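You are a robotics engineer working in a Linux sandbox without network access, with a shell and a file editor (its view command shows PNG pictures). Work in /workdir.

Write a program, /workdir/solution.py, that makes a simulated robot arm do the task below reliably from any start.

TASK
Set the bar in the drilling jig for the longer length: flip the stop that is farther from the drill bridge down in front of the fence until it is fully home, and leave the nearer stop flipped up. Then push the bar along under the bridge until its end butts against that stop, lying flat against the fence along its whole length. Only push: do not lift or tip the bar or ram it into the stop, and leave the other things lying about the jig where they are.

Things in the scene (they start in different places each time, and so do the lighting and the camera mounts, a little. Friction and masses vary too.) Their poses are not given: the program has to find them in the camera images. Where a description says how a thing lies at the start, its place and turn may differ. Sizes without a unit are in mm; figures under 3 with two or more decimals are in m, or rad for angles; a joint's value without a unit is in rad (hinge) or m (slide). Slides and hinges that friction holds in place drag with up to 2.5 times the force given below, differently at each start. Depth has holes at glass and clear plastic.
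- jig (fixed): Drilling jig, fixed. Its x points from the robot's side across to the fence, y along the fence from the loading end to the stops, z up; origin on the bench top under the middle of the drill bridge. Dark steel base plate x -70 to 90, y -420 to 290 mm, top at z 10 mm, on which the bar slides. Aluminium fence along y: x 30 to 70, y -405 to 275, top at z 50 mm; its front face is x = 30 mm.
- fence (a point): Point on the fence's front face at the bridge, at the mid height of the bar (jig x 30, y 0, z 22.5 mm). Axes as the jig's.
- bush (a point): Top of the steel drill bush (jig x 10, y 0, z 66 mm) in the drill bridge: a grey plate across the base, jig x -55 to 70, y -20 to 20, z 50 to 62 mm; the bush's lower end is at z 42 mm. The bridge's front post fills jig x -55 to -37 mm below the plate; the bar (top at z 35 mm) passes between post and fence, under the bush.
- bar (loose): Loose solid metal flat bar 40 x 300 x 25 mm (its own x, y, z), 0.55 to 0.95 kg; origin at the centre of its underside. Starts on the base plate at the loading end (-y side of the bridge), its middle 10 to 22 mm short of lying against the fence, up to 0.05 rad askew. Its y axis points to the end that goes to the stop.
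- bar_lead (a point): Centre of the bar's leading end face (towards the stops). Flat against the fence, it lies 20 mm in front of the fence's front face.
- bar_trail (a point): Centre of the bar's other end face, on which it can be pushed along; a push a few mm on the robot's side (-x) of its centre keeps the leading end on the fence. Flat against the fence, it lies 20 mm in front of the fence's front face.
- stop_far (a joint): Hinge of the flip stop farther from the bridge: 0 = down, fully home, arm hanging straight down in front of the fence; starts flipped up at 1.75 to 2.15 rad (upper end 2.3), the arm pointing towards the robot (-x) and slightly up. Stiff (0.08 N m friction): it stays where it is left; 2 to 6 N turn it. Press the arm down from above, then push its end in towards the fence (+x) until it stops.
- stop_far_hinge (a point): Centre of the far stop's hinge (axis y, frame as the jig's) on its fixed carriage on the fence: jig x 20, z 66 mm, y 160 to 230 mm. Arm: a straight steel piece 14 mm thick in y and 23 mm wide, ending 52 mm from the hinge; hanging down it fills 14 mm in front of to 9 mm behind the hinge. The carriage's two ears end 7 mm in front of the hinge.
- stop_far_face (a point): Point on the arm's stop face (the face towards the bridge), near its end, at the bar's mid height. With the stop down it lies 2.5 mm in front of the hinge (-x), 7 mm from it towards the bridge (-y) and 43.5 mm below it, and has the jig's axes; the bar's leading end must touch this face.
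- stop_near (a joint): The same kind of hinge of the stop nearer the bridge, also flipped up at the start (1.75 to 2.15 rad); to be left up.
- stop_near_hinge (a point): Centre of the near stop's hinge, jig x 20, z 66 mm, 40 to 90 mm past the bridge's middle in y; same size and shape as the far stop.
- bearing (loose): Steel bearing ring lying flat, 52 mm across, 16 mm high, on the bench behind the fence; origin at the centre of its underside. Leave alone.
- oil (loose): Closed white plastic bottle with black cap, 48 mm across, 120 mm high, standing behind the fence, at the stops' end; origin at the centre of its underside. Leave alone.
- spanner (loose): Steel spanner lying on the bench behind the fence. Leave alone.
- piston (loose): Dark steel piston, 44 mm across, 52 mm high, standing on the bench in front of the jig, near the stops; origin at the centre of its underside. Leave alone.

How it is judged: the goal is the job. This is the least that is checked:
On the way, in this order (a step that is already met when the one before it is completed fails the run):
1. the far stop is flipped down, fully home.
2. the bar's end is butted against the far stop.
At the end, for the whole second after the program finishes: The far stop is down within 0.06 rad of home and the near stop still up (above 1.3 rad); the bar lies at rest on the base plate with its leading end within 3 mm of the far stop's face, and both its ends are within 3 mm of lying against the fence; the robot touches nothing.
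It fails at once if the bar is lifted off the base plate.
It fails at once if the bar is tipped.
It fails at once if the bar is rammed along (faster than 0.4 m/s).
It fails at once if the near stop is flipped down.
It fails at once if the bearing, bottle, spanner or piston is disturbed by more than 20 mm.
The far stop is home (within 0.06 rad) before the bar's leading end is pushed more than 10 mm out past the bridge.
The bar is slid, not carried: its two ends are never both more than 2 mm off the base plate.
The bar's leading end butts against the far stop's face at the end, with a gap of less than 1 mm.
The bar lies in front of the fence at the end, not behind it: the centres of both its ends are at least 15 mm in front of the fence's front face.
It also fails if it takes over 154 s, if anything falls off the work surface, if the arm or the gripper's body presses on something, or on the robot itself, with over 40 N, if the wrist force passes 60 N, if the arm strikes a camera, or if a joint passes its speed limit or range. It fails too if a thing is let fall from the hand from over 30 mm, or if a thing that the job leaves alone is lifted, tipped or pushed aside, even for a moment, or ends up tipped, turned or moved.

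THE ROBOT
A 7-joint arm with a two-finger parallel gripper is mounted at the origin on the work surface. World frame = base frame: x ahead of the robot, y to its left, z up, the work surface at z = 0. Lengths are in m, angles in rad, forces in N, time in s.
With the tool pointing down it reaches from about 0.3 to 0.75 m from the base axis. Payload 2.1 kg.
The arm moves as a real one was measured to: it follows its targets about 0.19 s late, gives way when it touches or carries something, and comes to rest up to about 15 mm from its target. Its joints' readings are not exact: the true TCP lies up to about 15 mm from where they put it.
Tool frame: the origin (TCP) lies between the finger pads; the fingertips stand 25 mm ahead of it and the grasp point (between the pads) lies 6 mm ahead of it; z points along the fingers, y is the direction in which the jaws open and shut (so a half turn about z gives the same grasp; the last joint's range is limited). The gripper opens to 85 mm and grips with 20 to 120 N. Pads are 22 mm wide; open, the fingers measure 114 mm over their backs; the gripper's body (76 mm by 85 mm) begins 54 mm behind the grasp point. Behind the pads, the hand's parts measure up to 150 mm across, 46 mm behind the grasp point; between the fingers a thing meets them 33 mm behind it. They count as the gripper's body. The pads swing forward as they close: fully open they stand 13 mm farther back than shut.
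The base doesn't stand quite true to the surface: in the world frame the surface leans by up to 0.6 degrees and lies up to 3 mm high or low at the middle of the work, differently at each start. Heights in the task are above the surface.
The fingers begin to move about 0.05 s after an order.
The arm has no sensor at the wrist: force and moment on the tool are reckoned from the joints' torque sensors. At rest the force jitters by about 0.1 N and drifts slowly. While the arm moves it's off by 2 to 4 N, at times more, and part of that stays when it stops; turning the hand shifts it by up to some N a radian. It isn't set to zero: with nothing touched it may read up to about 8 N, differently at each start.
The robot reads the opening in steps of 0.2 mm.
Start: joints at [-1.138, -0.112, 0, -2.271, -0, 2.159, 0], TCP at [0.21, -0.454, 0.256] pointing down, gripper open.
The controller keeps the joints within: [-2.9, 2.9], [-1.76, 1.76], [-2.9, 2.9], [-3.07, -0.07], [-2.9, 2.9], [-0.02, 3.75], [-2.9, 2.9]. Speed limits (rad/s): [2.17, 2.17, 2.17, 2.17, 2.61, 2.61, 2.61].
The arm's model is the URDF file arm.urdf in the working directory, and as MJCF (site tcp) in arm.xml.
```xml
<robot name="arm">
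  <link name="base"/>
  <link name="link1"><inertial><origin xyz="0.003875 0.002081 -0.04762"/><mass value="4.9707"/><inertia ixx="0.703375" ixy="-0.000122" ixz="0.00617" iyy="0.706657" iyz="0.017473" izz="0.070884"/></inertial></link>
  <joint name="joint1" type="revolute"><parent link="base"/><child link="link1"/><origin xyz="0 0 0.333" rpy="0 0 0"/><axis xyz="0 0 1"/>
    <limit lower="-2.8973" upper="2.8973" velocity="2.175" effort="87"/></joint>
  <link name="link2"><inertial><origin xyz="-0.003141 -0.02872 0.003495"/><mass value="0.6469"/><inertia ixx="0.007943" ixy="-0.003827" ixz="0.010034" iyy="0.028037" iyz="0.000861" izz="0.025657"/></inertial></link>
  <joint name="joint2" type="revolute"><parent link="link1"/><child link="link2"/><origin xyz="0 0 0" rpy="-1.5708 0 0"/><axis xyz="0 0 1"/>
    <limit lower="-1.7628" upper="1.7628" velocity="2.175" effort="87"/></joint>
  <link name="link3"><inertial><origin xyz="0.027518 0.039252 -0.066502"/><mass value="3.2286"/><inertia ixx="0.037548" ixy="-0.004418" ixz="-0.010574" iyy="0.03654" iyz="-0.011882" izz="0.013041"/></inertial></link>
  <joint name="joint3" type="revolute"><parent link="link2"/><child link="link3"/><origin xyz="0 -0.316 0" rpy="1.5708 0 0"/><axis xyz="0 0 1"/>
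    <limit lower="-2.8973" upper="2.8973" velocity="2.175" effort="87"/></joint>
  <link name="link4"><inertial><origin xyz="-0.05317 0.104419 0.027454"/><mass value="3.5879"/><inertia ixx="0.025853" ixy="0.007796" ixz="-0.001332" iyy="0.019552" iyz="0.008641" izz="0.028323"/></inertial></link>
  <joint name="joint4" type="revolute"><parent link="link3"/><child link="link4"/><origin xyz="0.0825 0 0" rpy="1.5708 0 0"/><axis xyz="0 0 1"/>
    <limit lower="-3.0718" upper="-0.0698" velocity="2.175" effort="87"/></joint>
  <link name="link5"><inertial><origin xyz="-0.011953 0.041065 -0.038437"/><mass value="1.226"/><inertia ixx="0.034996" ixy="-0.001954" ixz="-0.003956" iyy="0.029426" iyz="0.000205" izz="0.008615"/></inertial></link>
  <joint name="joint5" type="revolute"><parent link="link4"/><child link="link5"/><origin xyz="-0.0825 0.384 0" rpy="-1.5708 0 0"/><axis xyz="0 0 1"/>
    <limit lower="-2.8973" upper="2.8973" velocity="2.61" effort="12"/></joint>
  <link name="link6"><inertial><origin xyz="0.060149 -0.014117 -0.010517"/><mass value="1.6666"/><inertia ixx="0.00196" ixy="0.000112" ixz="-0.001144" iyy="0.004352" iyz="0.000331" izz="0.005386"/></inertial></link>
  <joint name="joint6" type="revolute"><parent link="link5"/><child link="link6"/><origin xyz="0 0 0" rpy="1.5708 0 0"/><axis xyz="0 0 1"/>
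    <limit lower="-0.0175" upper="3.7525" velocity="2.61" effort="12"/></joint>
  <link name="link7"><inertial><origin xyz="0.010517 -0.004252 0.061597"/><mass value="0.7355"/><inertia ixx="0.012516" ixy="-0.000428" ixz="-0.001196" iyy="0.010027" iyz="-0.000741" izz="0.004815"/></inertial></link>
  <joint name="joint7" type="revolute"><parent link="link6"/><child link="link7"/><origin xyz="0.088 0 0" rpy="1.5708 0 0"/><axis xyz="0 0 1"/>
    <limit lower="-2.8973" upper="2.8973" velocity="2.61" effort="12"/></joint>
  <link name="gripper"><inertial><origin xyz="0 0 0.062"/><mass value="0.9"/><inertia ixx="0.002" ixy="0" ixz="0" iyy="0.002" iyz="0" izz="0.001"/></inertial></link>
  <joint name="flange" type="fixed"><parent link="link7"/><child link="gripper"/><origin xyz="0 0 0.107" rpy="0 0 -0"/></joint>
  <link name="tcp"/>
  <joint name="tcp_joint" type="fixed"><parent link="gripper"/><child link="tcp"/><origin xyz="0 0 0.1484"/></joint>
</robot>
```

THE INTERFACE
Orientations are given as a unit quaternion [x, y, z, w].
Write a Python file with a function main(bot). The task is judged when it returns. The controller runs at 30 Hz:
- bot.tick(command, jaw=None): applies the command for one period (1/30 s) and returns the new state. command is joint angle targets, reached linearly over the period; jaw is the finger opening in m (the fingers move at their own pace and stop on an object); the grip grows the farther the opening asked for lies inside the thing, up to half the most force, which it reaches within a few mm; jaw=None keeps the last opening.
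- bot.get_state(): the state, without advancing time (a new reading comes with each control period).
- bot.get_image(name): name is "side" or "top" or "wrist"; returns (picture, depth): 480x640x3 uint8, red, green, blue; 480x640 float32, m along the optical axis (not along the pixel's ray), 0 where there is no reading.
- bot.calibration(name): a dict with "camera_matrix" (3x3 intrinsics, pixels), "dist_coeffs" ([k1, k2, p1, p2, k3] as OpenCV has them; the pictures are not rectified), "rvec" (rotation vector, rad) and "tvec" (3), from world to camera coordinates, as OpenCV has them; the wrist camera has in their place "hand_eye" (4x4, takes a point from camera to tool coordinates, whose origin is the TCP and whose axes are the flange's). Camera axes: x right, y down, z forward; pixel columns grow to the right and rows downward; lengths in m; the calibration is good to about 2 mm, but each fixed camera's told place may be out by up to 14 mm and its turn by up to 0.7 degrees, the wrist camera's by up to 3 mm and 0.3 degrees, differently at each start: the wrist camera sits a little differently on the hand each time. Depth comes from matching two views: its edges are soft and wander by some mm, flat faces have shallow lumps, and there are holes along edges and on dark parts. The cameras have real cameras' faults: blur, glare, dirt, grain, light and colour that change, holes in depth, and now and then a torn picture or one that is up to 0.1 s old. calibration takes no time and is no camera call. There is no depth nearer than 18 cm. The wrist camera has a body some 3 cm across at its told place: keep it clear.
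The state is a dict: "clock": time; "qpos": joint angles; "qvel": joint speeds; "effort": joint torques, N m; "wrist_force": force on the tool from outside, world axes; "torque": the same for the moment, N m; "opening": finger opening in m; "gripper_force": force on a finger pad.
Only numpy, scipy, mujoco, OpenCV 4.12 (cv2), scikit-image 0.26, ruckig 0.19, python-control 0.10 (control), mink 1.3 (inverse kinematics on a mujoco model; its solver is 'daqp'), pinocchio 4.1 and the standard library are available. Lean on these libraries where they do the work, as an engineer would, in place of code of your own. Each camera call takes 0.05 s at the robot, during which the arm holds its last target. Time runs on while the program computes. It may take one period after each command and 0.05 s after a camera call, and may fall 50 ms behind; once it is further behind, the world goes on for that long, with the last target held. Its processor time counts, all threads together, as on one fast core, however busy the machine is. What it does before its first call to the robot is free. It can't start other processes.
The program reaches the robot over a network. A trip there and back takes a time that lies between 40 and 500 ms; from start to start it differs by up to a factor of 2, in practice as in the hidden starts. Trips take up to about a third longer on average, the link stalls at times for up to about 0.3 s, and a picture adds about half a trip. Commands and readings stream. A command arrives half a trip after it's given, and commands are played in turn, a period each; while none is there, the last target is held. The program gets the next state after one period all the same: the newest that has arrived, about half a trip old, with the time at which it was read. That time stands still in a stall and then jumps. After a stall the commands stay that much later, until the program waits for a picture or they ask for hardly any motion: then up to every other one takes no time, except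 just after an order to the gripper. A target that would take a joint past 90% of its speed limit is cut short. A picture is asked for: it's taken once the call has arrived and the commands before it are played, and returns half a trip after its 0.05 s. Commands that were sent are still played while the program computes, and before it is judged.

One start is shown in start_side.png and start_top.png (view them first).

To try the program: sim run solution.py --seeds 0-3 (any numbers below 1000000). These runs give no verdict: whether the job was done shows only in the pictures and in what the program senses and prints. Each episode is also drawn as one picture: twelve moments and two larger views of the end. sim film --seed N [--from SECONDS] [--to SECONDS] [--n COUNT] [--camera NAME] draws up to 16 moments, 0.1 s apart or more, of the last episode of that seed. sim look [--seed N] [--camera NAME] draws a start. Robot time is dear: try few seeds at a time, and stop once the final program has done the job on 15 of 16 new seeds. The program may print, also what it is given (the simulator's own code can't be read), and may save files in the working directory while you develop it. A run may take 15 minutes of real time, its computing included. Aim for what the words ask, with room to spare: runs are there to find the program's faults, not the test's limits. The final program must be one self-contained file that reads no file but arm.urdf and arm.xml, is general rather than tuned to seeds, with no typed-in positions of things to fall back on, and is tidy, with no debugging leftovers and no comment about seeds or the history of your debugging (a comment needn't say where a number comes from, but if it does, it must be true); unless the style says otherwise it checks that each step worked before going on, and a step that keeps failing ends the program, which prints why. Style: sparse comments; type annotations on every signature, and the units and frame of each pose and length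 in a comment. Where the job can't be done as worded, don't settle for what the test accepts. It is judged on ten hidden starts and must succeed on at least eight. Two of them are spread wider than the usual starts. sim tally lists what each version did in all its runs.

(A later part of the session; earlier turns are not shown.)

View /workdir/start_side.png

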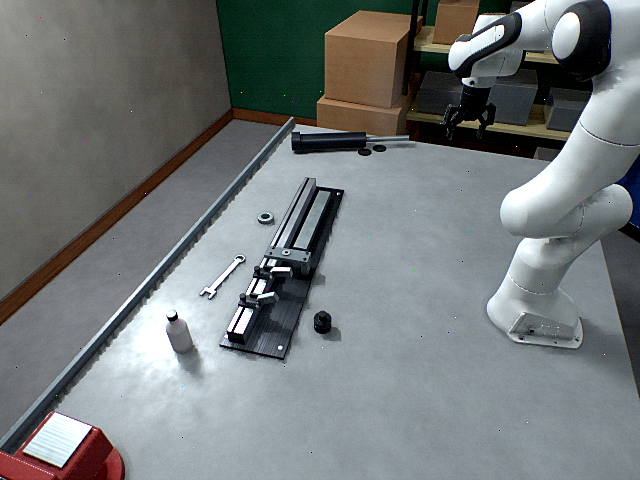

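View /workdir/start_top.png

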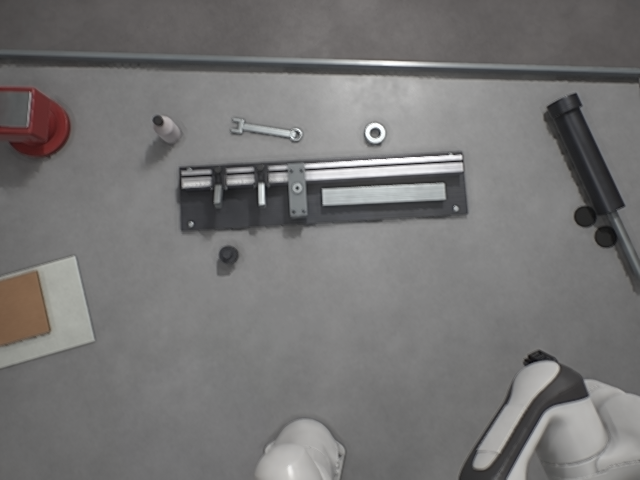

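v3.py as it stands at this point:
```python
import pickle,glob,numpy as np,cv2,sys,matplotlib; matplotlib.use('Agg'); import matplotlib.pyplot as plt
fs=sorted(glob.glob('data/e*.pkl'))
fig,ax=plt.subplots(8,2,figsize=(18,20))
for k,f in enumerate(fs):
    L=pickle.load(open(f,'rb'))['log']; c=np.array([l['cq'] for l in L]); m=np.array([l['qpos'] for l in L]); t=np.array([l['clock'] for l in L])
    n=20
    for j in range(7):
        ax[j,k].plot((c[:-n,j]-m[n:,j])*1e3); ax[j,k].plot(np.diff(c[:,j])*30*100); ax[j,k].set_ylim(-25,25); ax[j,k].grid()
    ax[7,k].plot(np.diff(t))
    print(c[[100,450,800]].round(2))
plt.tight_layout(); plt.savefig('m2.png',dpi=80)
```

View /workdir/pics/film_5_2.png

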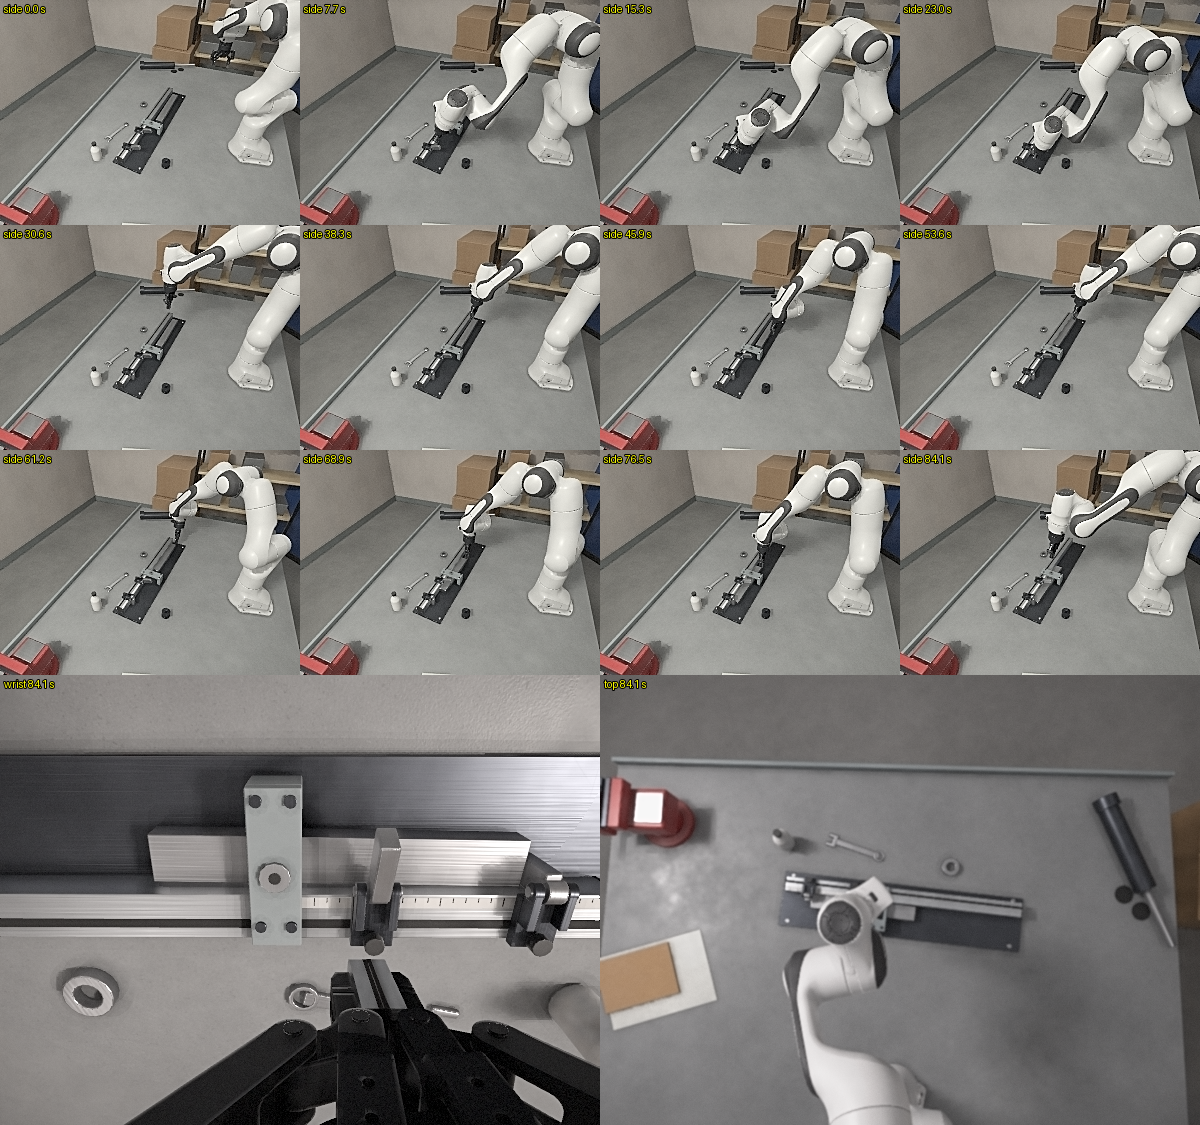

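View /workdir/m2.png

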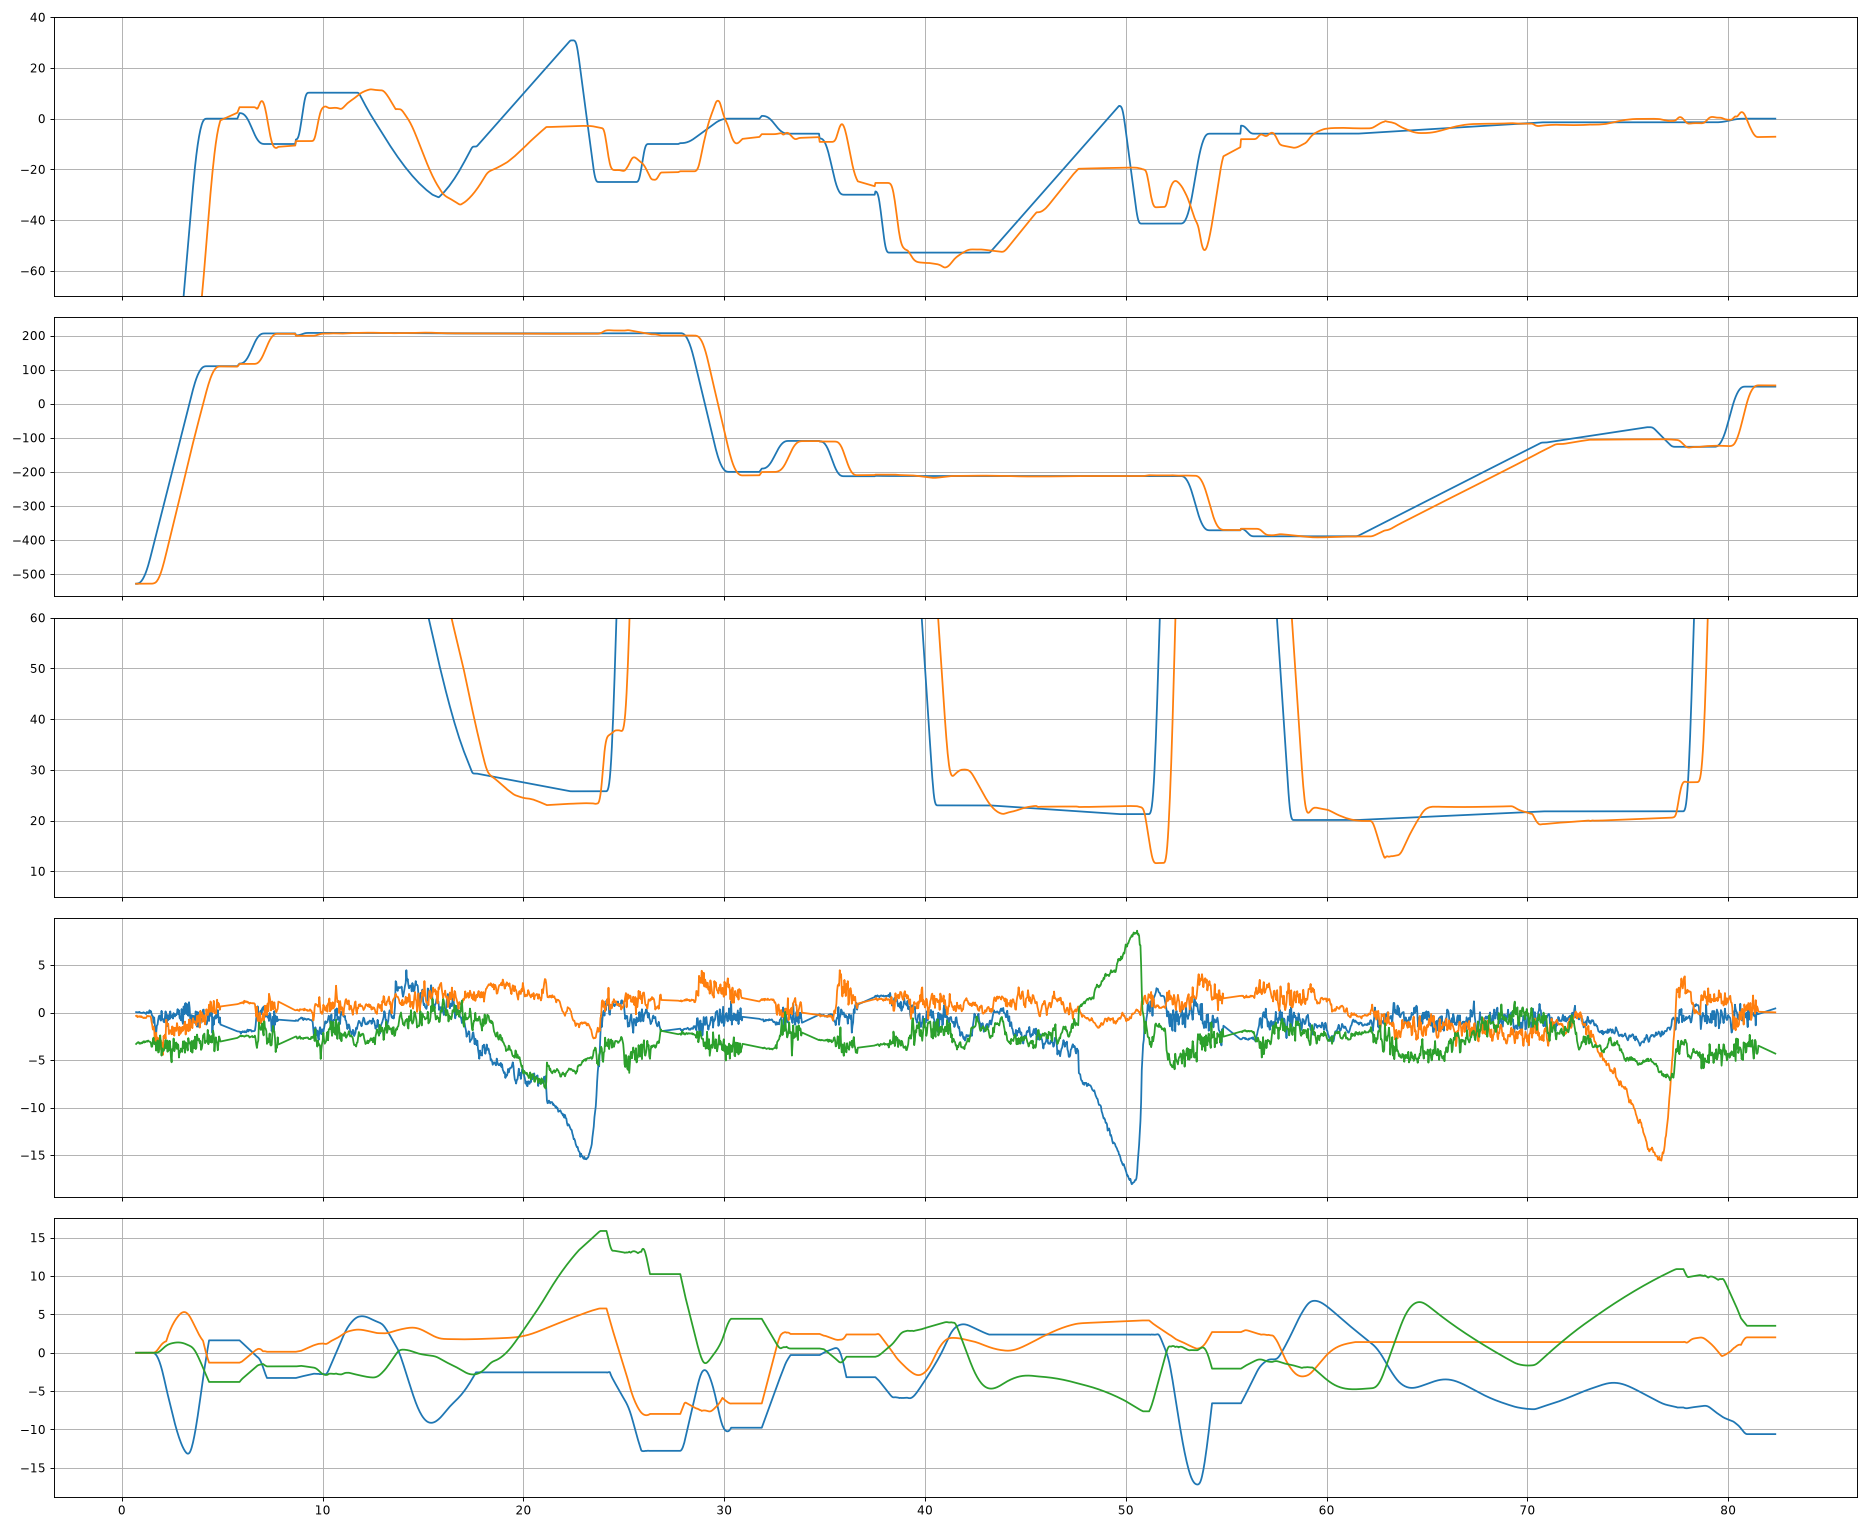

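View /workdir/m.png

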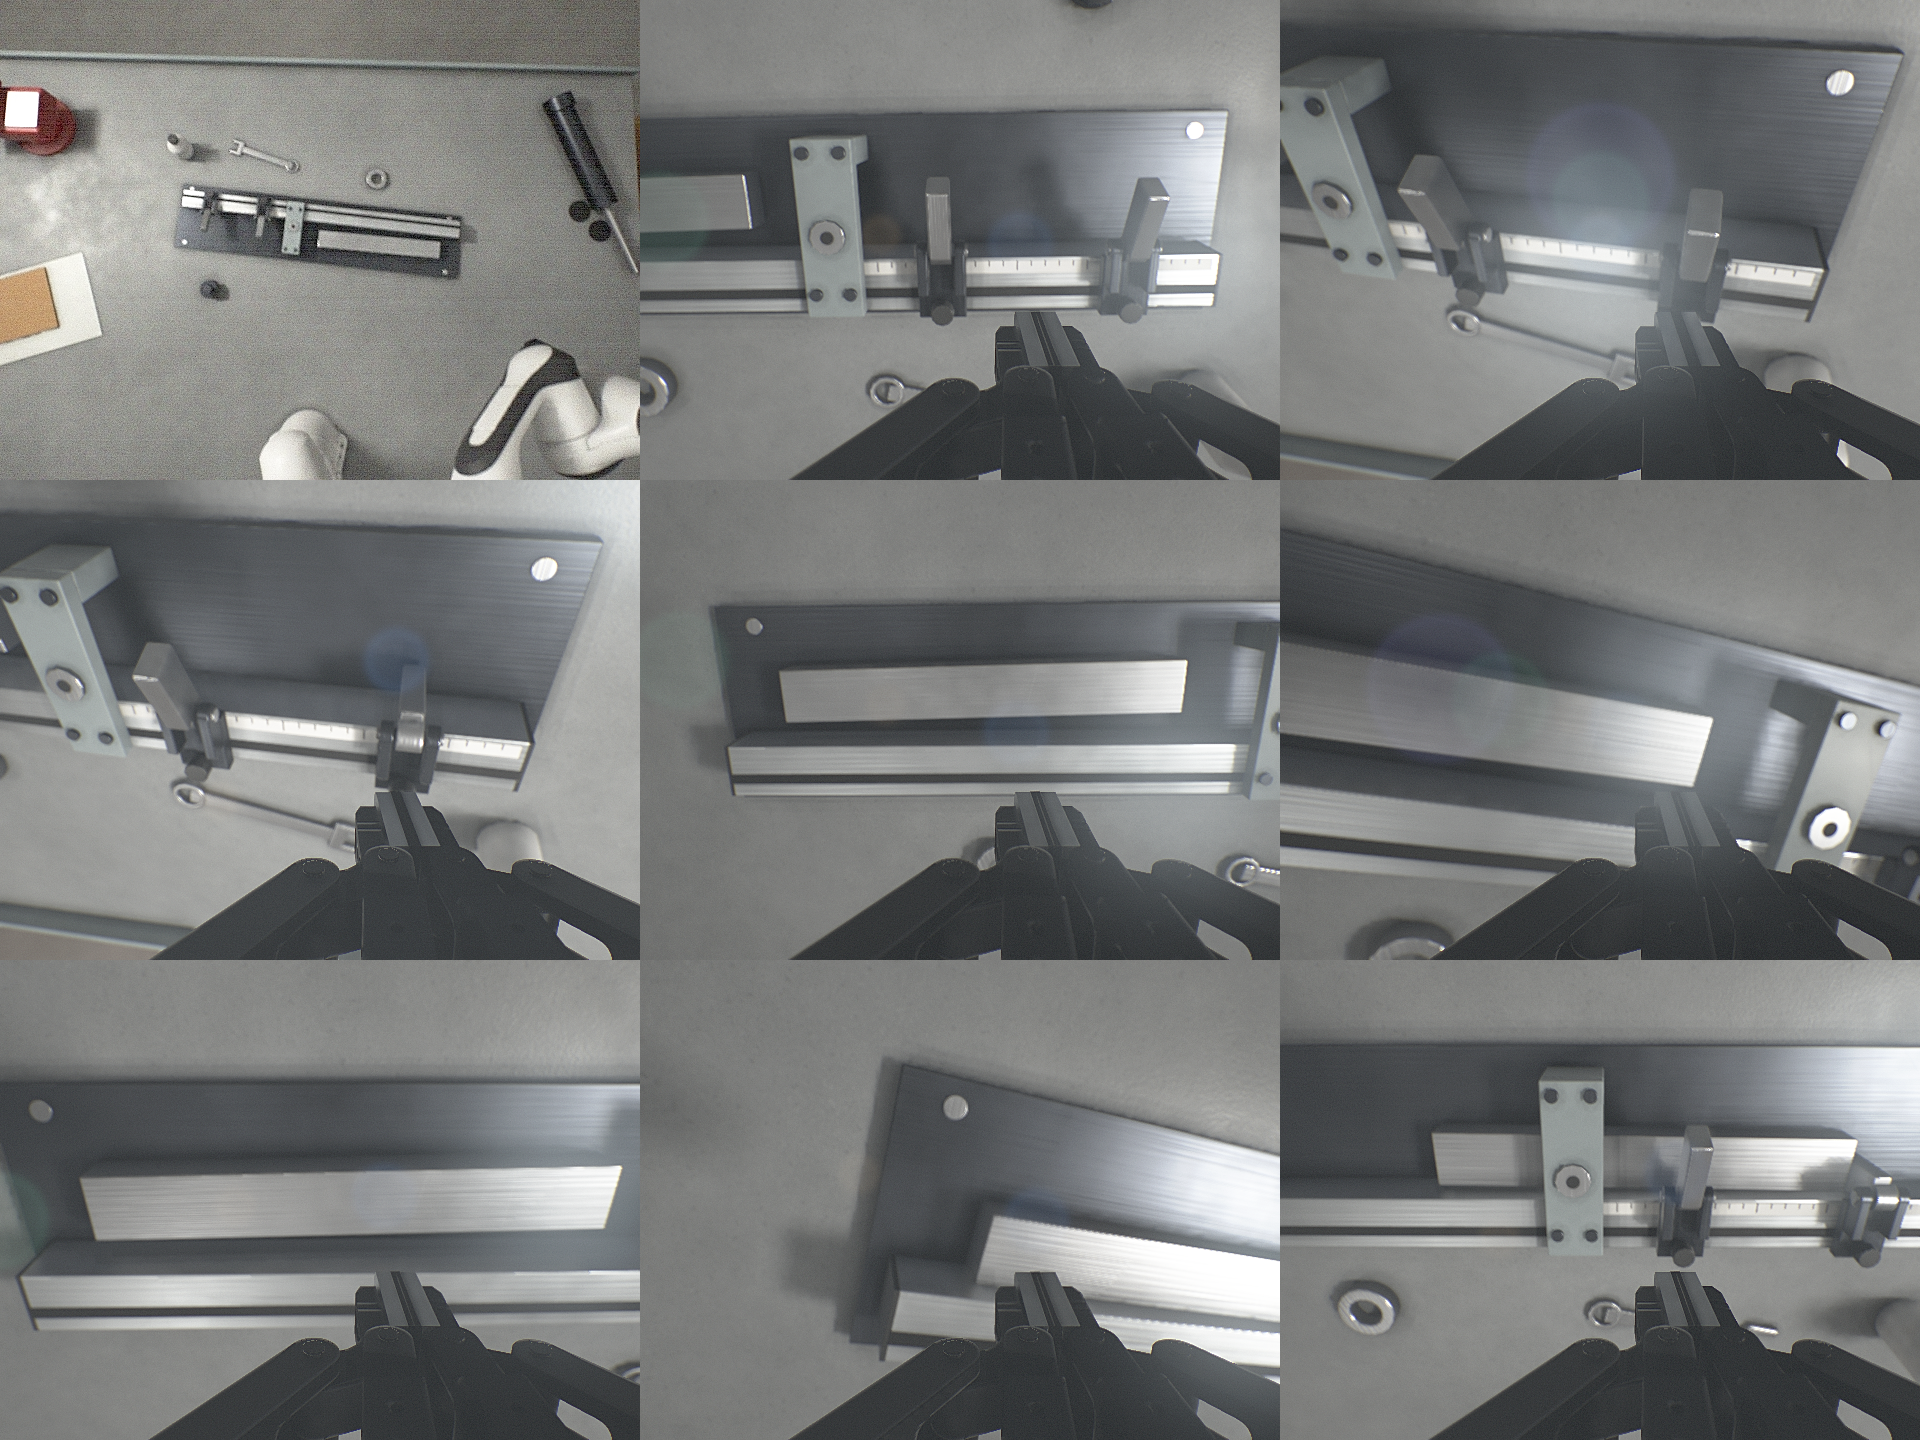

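```bash
cd /workdir; cat > idn.py <<'E'
import pickle,glob,numpy as np,mujoco,matplotlib; matplotlib.use('Agg'); import matplotlib.pyplot as plt
from scipy.optimize import least_squares
np.set_printoptions(suppress=True,precision=3,linewidth=170)
m=mujoco.MjModel.from_xml_path('arm.xml');d=mujoco.MjData(m)
def jac(q):
    d.qpos[:]=q;mujoco.mj_forward(m,d);J=np.zeros((6,7));p=d.xpos[m.body('gripper').id].copy();mujoco.mj_jac(m,d,J[:3],J[3:],p,m.body('gripper').id);return J
fs=sorted(glob.glob('data/e*.pkl'))
fig,ax=plt.subplots(7,2,figsize=(18,20))
Kq=np.diag([40,30,50,25,35,25,10.]);Kx=np.diag([400,400,400,15,15,15.])
for k,f in enumerate(fs):
    L=pickle.load(open(f,'rb'))['log']; c=np.array([l['cq'] for l in L]); q=np.array([l['qpos'] for l in L]); v=np.array([l['qvel'] for l in L])
    n=20; e=c[:-n]-q[n:]; q=q[n:]; v=np.gradient(q,axis=0)*30
    tau=np.array([(Kq+(J:=jac(a)).T@Kx@J)@b for a,b in zip(q,e)])
    for j in range(7):
        ax[j,k].plot(tau[:,j]); ax[j,k].plot(np.clip(v[:,j]*20,-1.5,1.5)); ax[j,k].set_ylim(-2.5,2.5); ax[j,k].grid()
plt.tight_layout(); plt.savefig('m2.png',dpi=80)
E
python idn.py
```

View /workdir/m2.png

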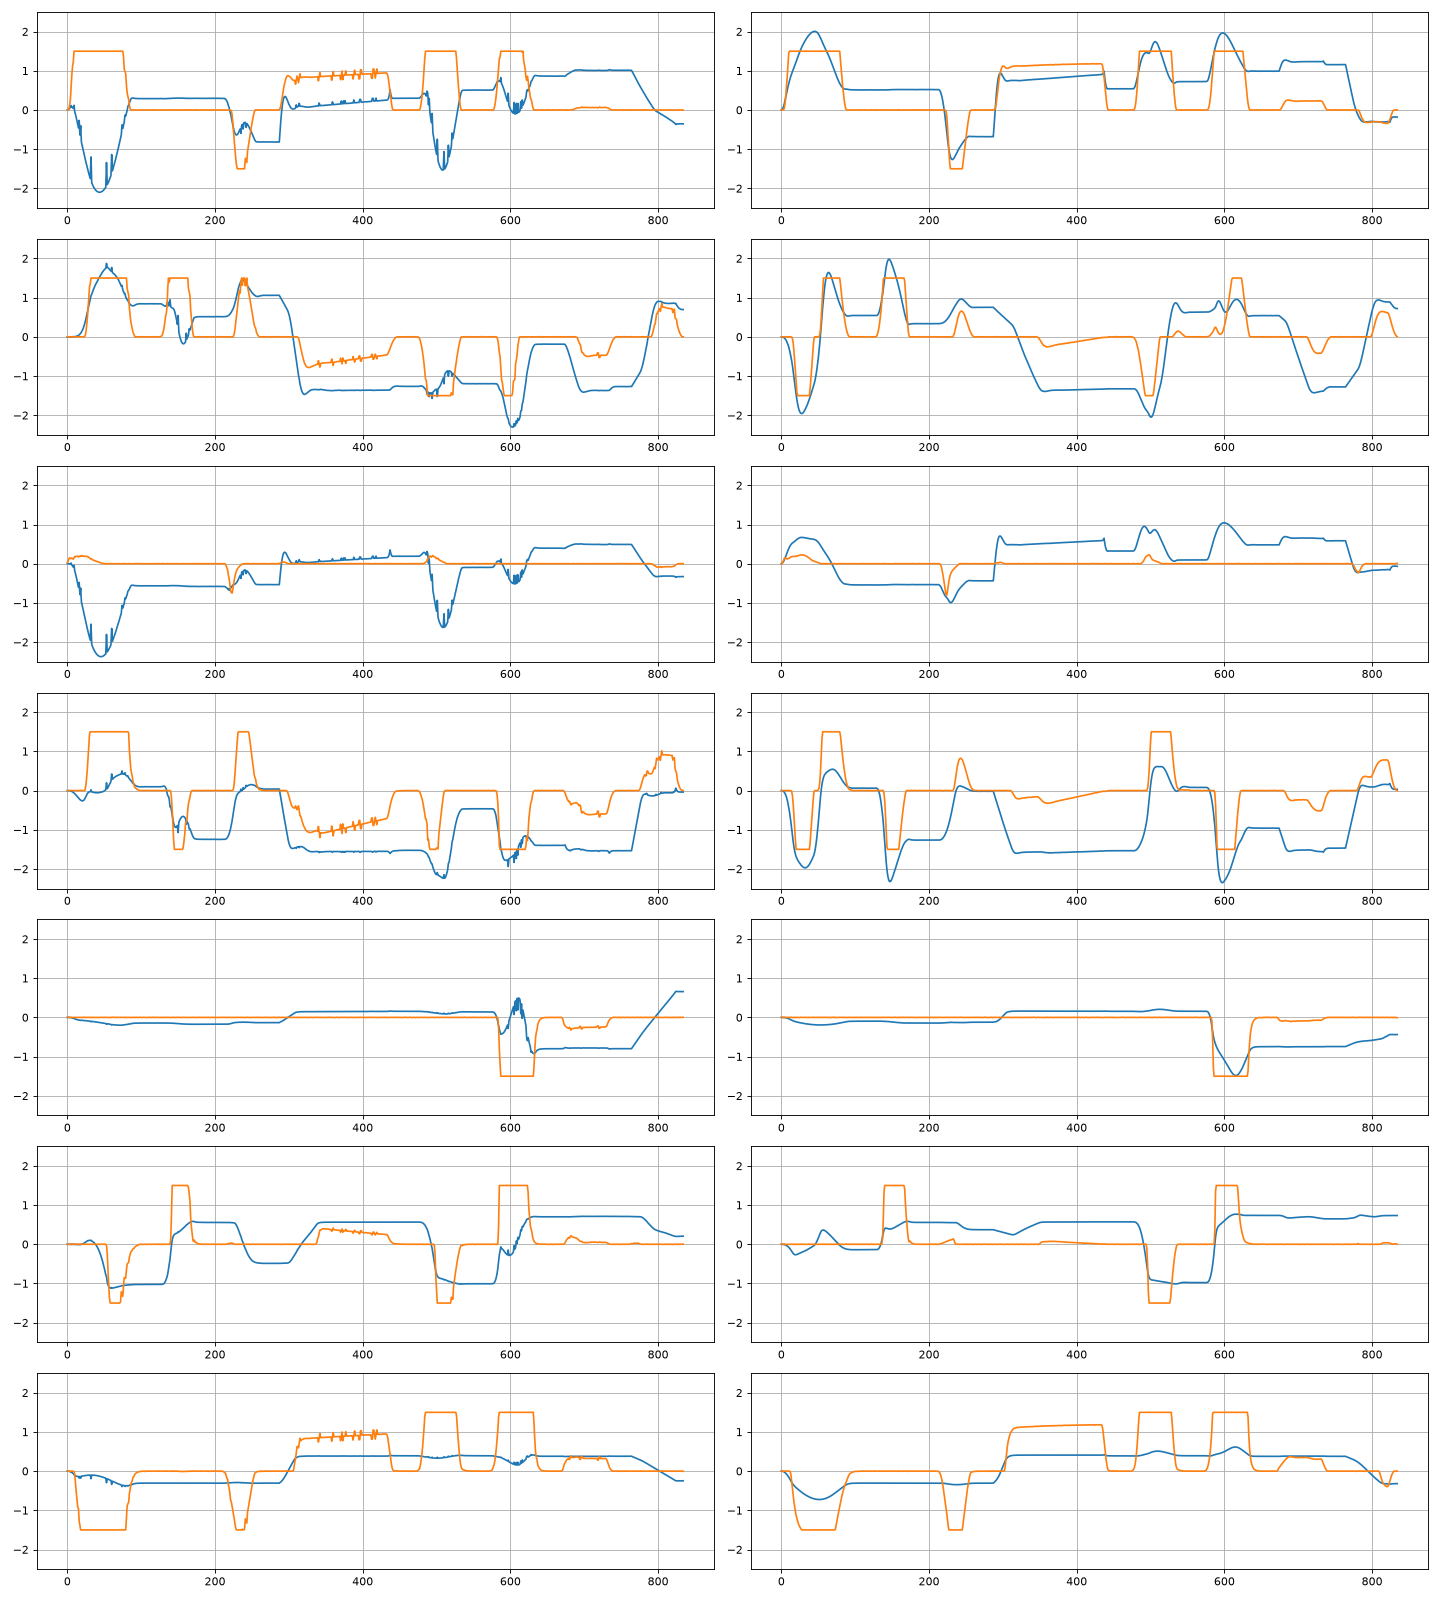

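```bash
cd /workdir; cat > idn2.py <<'E'
import pickle,glob,numpy as np,mujoco
from scipy.optimize import least_squares
from scipy.ndimage import uniform_filter1d as uf
np.set_printoptions(suppress=True,precision=3,linewidth=170)
m=mujoco.MjModel.from_xml_path('arm.xml');d=mujoco.MjData(m)
def jac(q):
    d.qpos[:]=q;mujoco.mj_forward(m,d);o=[]
    for p in (d.xpos[m.body('gripper').id].copy(),d.site_xpos[0].copy()):
        J=np.zeros((6,7));mujoco.mj_jac(m,d,J[:3],J[3:],p,m.body('gripper').id);o.append(J)
    return o
R=[]
for f in sorted(glob.glob('data/e*.pkl')):
    L=pickle.load(open(f,'rb'))['log']; c=np.array([l['cq'] for l in L]); q=np.array([l['qpos'] for l in L])
    v=uf(np.gradient(q,axis=0)*30,3,axis=0); R.append((c,q,v,np.array([jac(a) for a in q])))
def res(p,out=False):
    o=[]
    for k,(c,q,v,JJ) in enumerate(R):
        i=np.arange(len(c)); e=np.column_stack([np.interp(i-p[k],i,x) for x in c.T])-q
        J=JJ[:,0]+p[2]*(JJ[:,1]-JJ[:,0]); Kx=np.repeat(p[3:5],3)
        tau=np.einsum('nij,ni->nj',J,Kx*np.einsum('nij,nj->ni',J,e))+e*[40,30,50,25,35,25,10.]
        r=tau-np.where(v>0,p[5:12],p[12:19])-v*p[19:26]
        ok=(abs(v)>.004)&(abs(v).max(1)<.25)[:,None]; o.append((r*ok).ravel())
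        if out: print(np.sqrt((r*r*ok).sum(0)/ok.sum(0)),(ok&(v>0)).sum(0),(ok&(v<0)).sum(0))
    return np.r_[np.concatenate(o),p[19:26]*.3]
r=least_squares(res,np.r_[20.5,19.7,0,400,15,np.ones(7)*.5,-np.ones(7)*.5,np.zeros(7)],loss='soft_l1',f_scale=.05,x_scale='jac')
p=r.x;print(p[:5],p[5:12],p[12:19],p[19:],sep='\n');res(p,True)
E
python idn2.py
```

```text
[17.08  18.604  0.547 66.435  2.205]
[0.272 0.365 0.089 0.038 0.492 0.608 0.244]
[-0.246 -0.865 -0.266 -0.954 -0.727 -0.762 -0.186]
[4.258 3.445 4.084 5.222 2.629 1.22  0.565]
[0.115 0.121 0.144 0.144 0.055 0.067 0.04 ] [225 123  24 107   0 154 258] [ 30 216  27 254  79  38  67]
[0.11  0.131 0.126 0.144 0.071 0.081 0.04 ] [293 126  21 114   0  37 261] [ 75 107  30 188  61  17  89]
```

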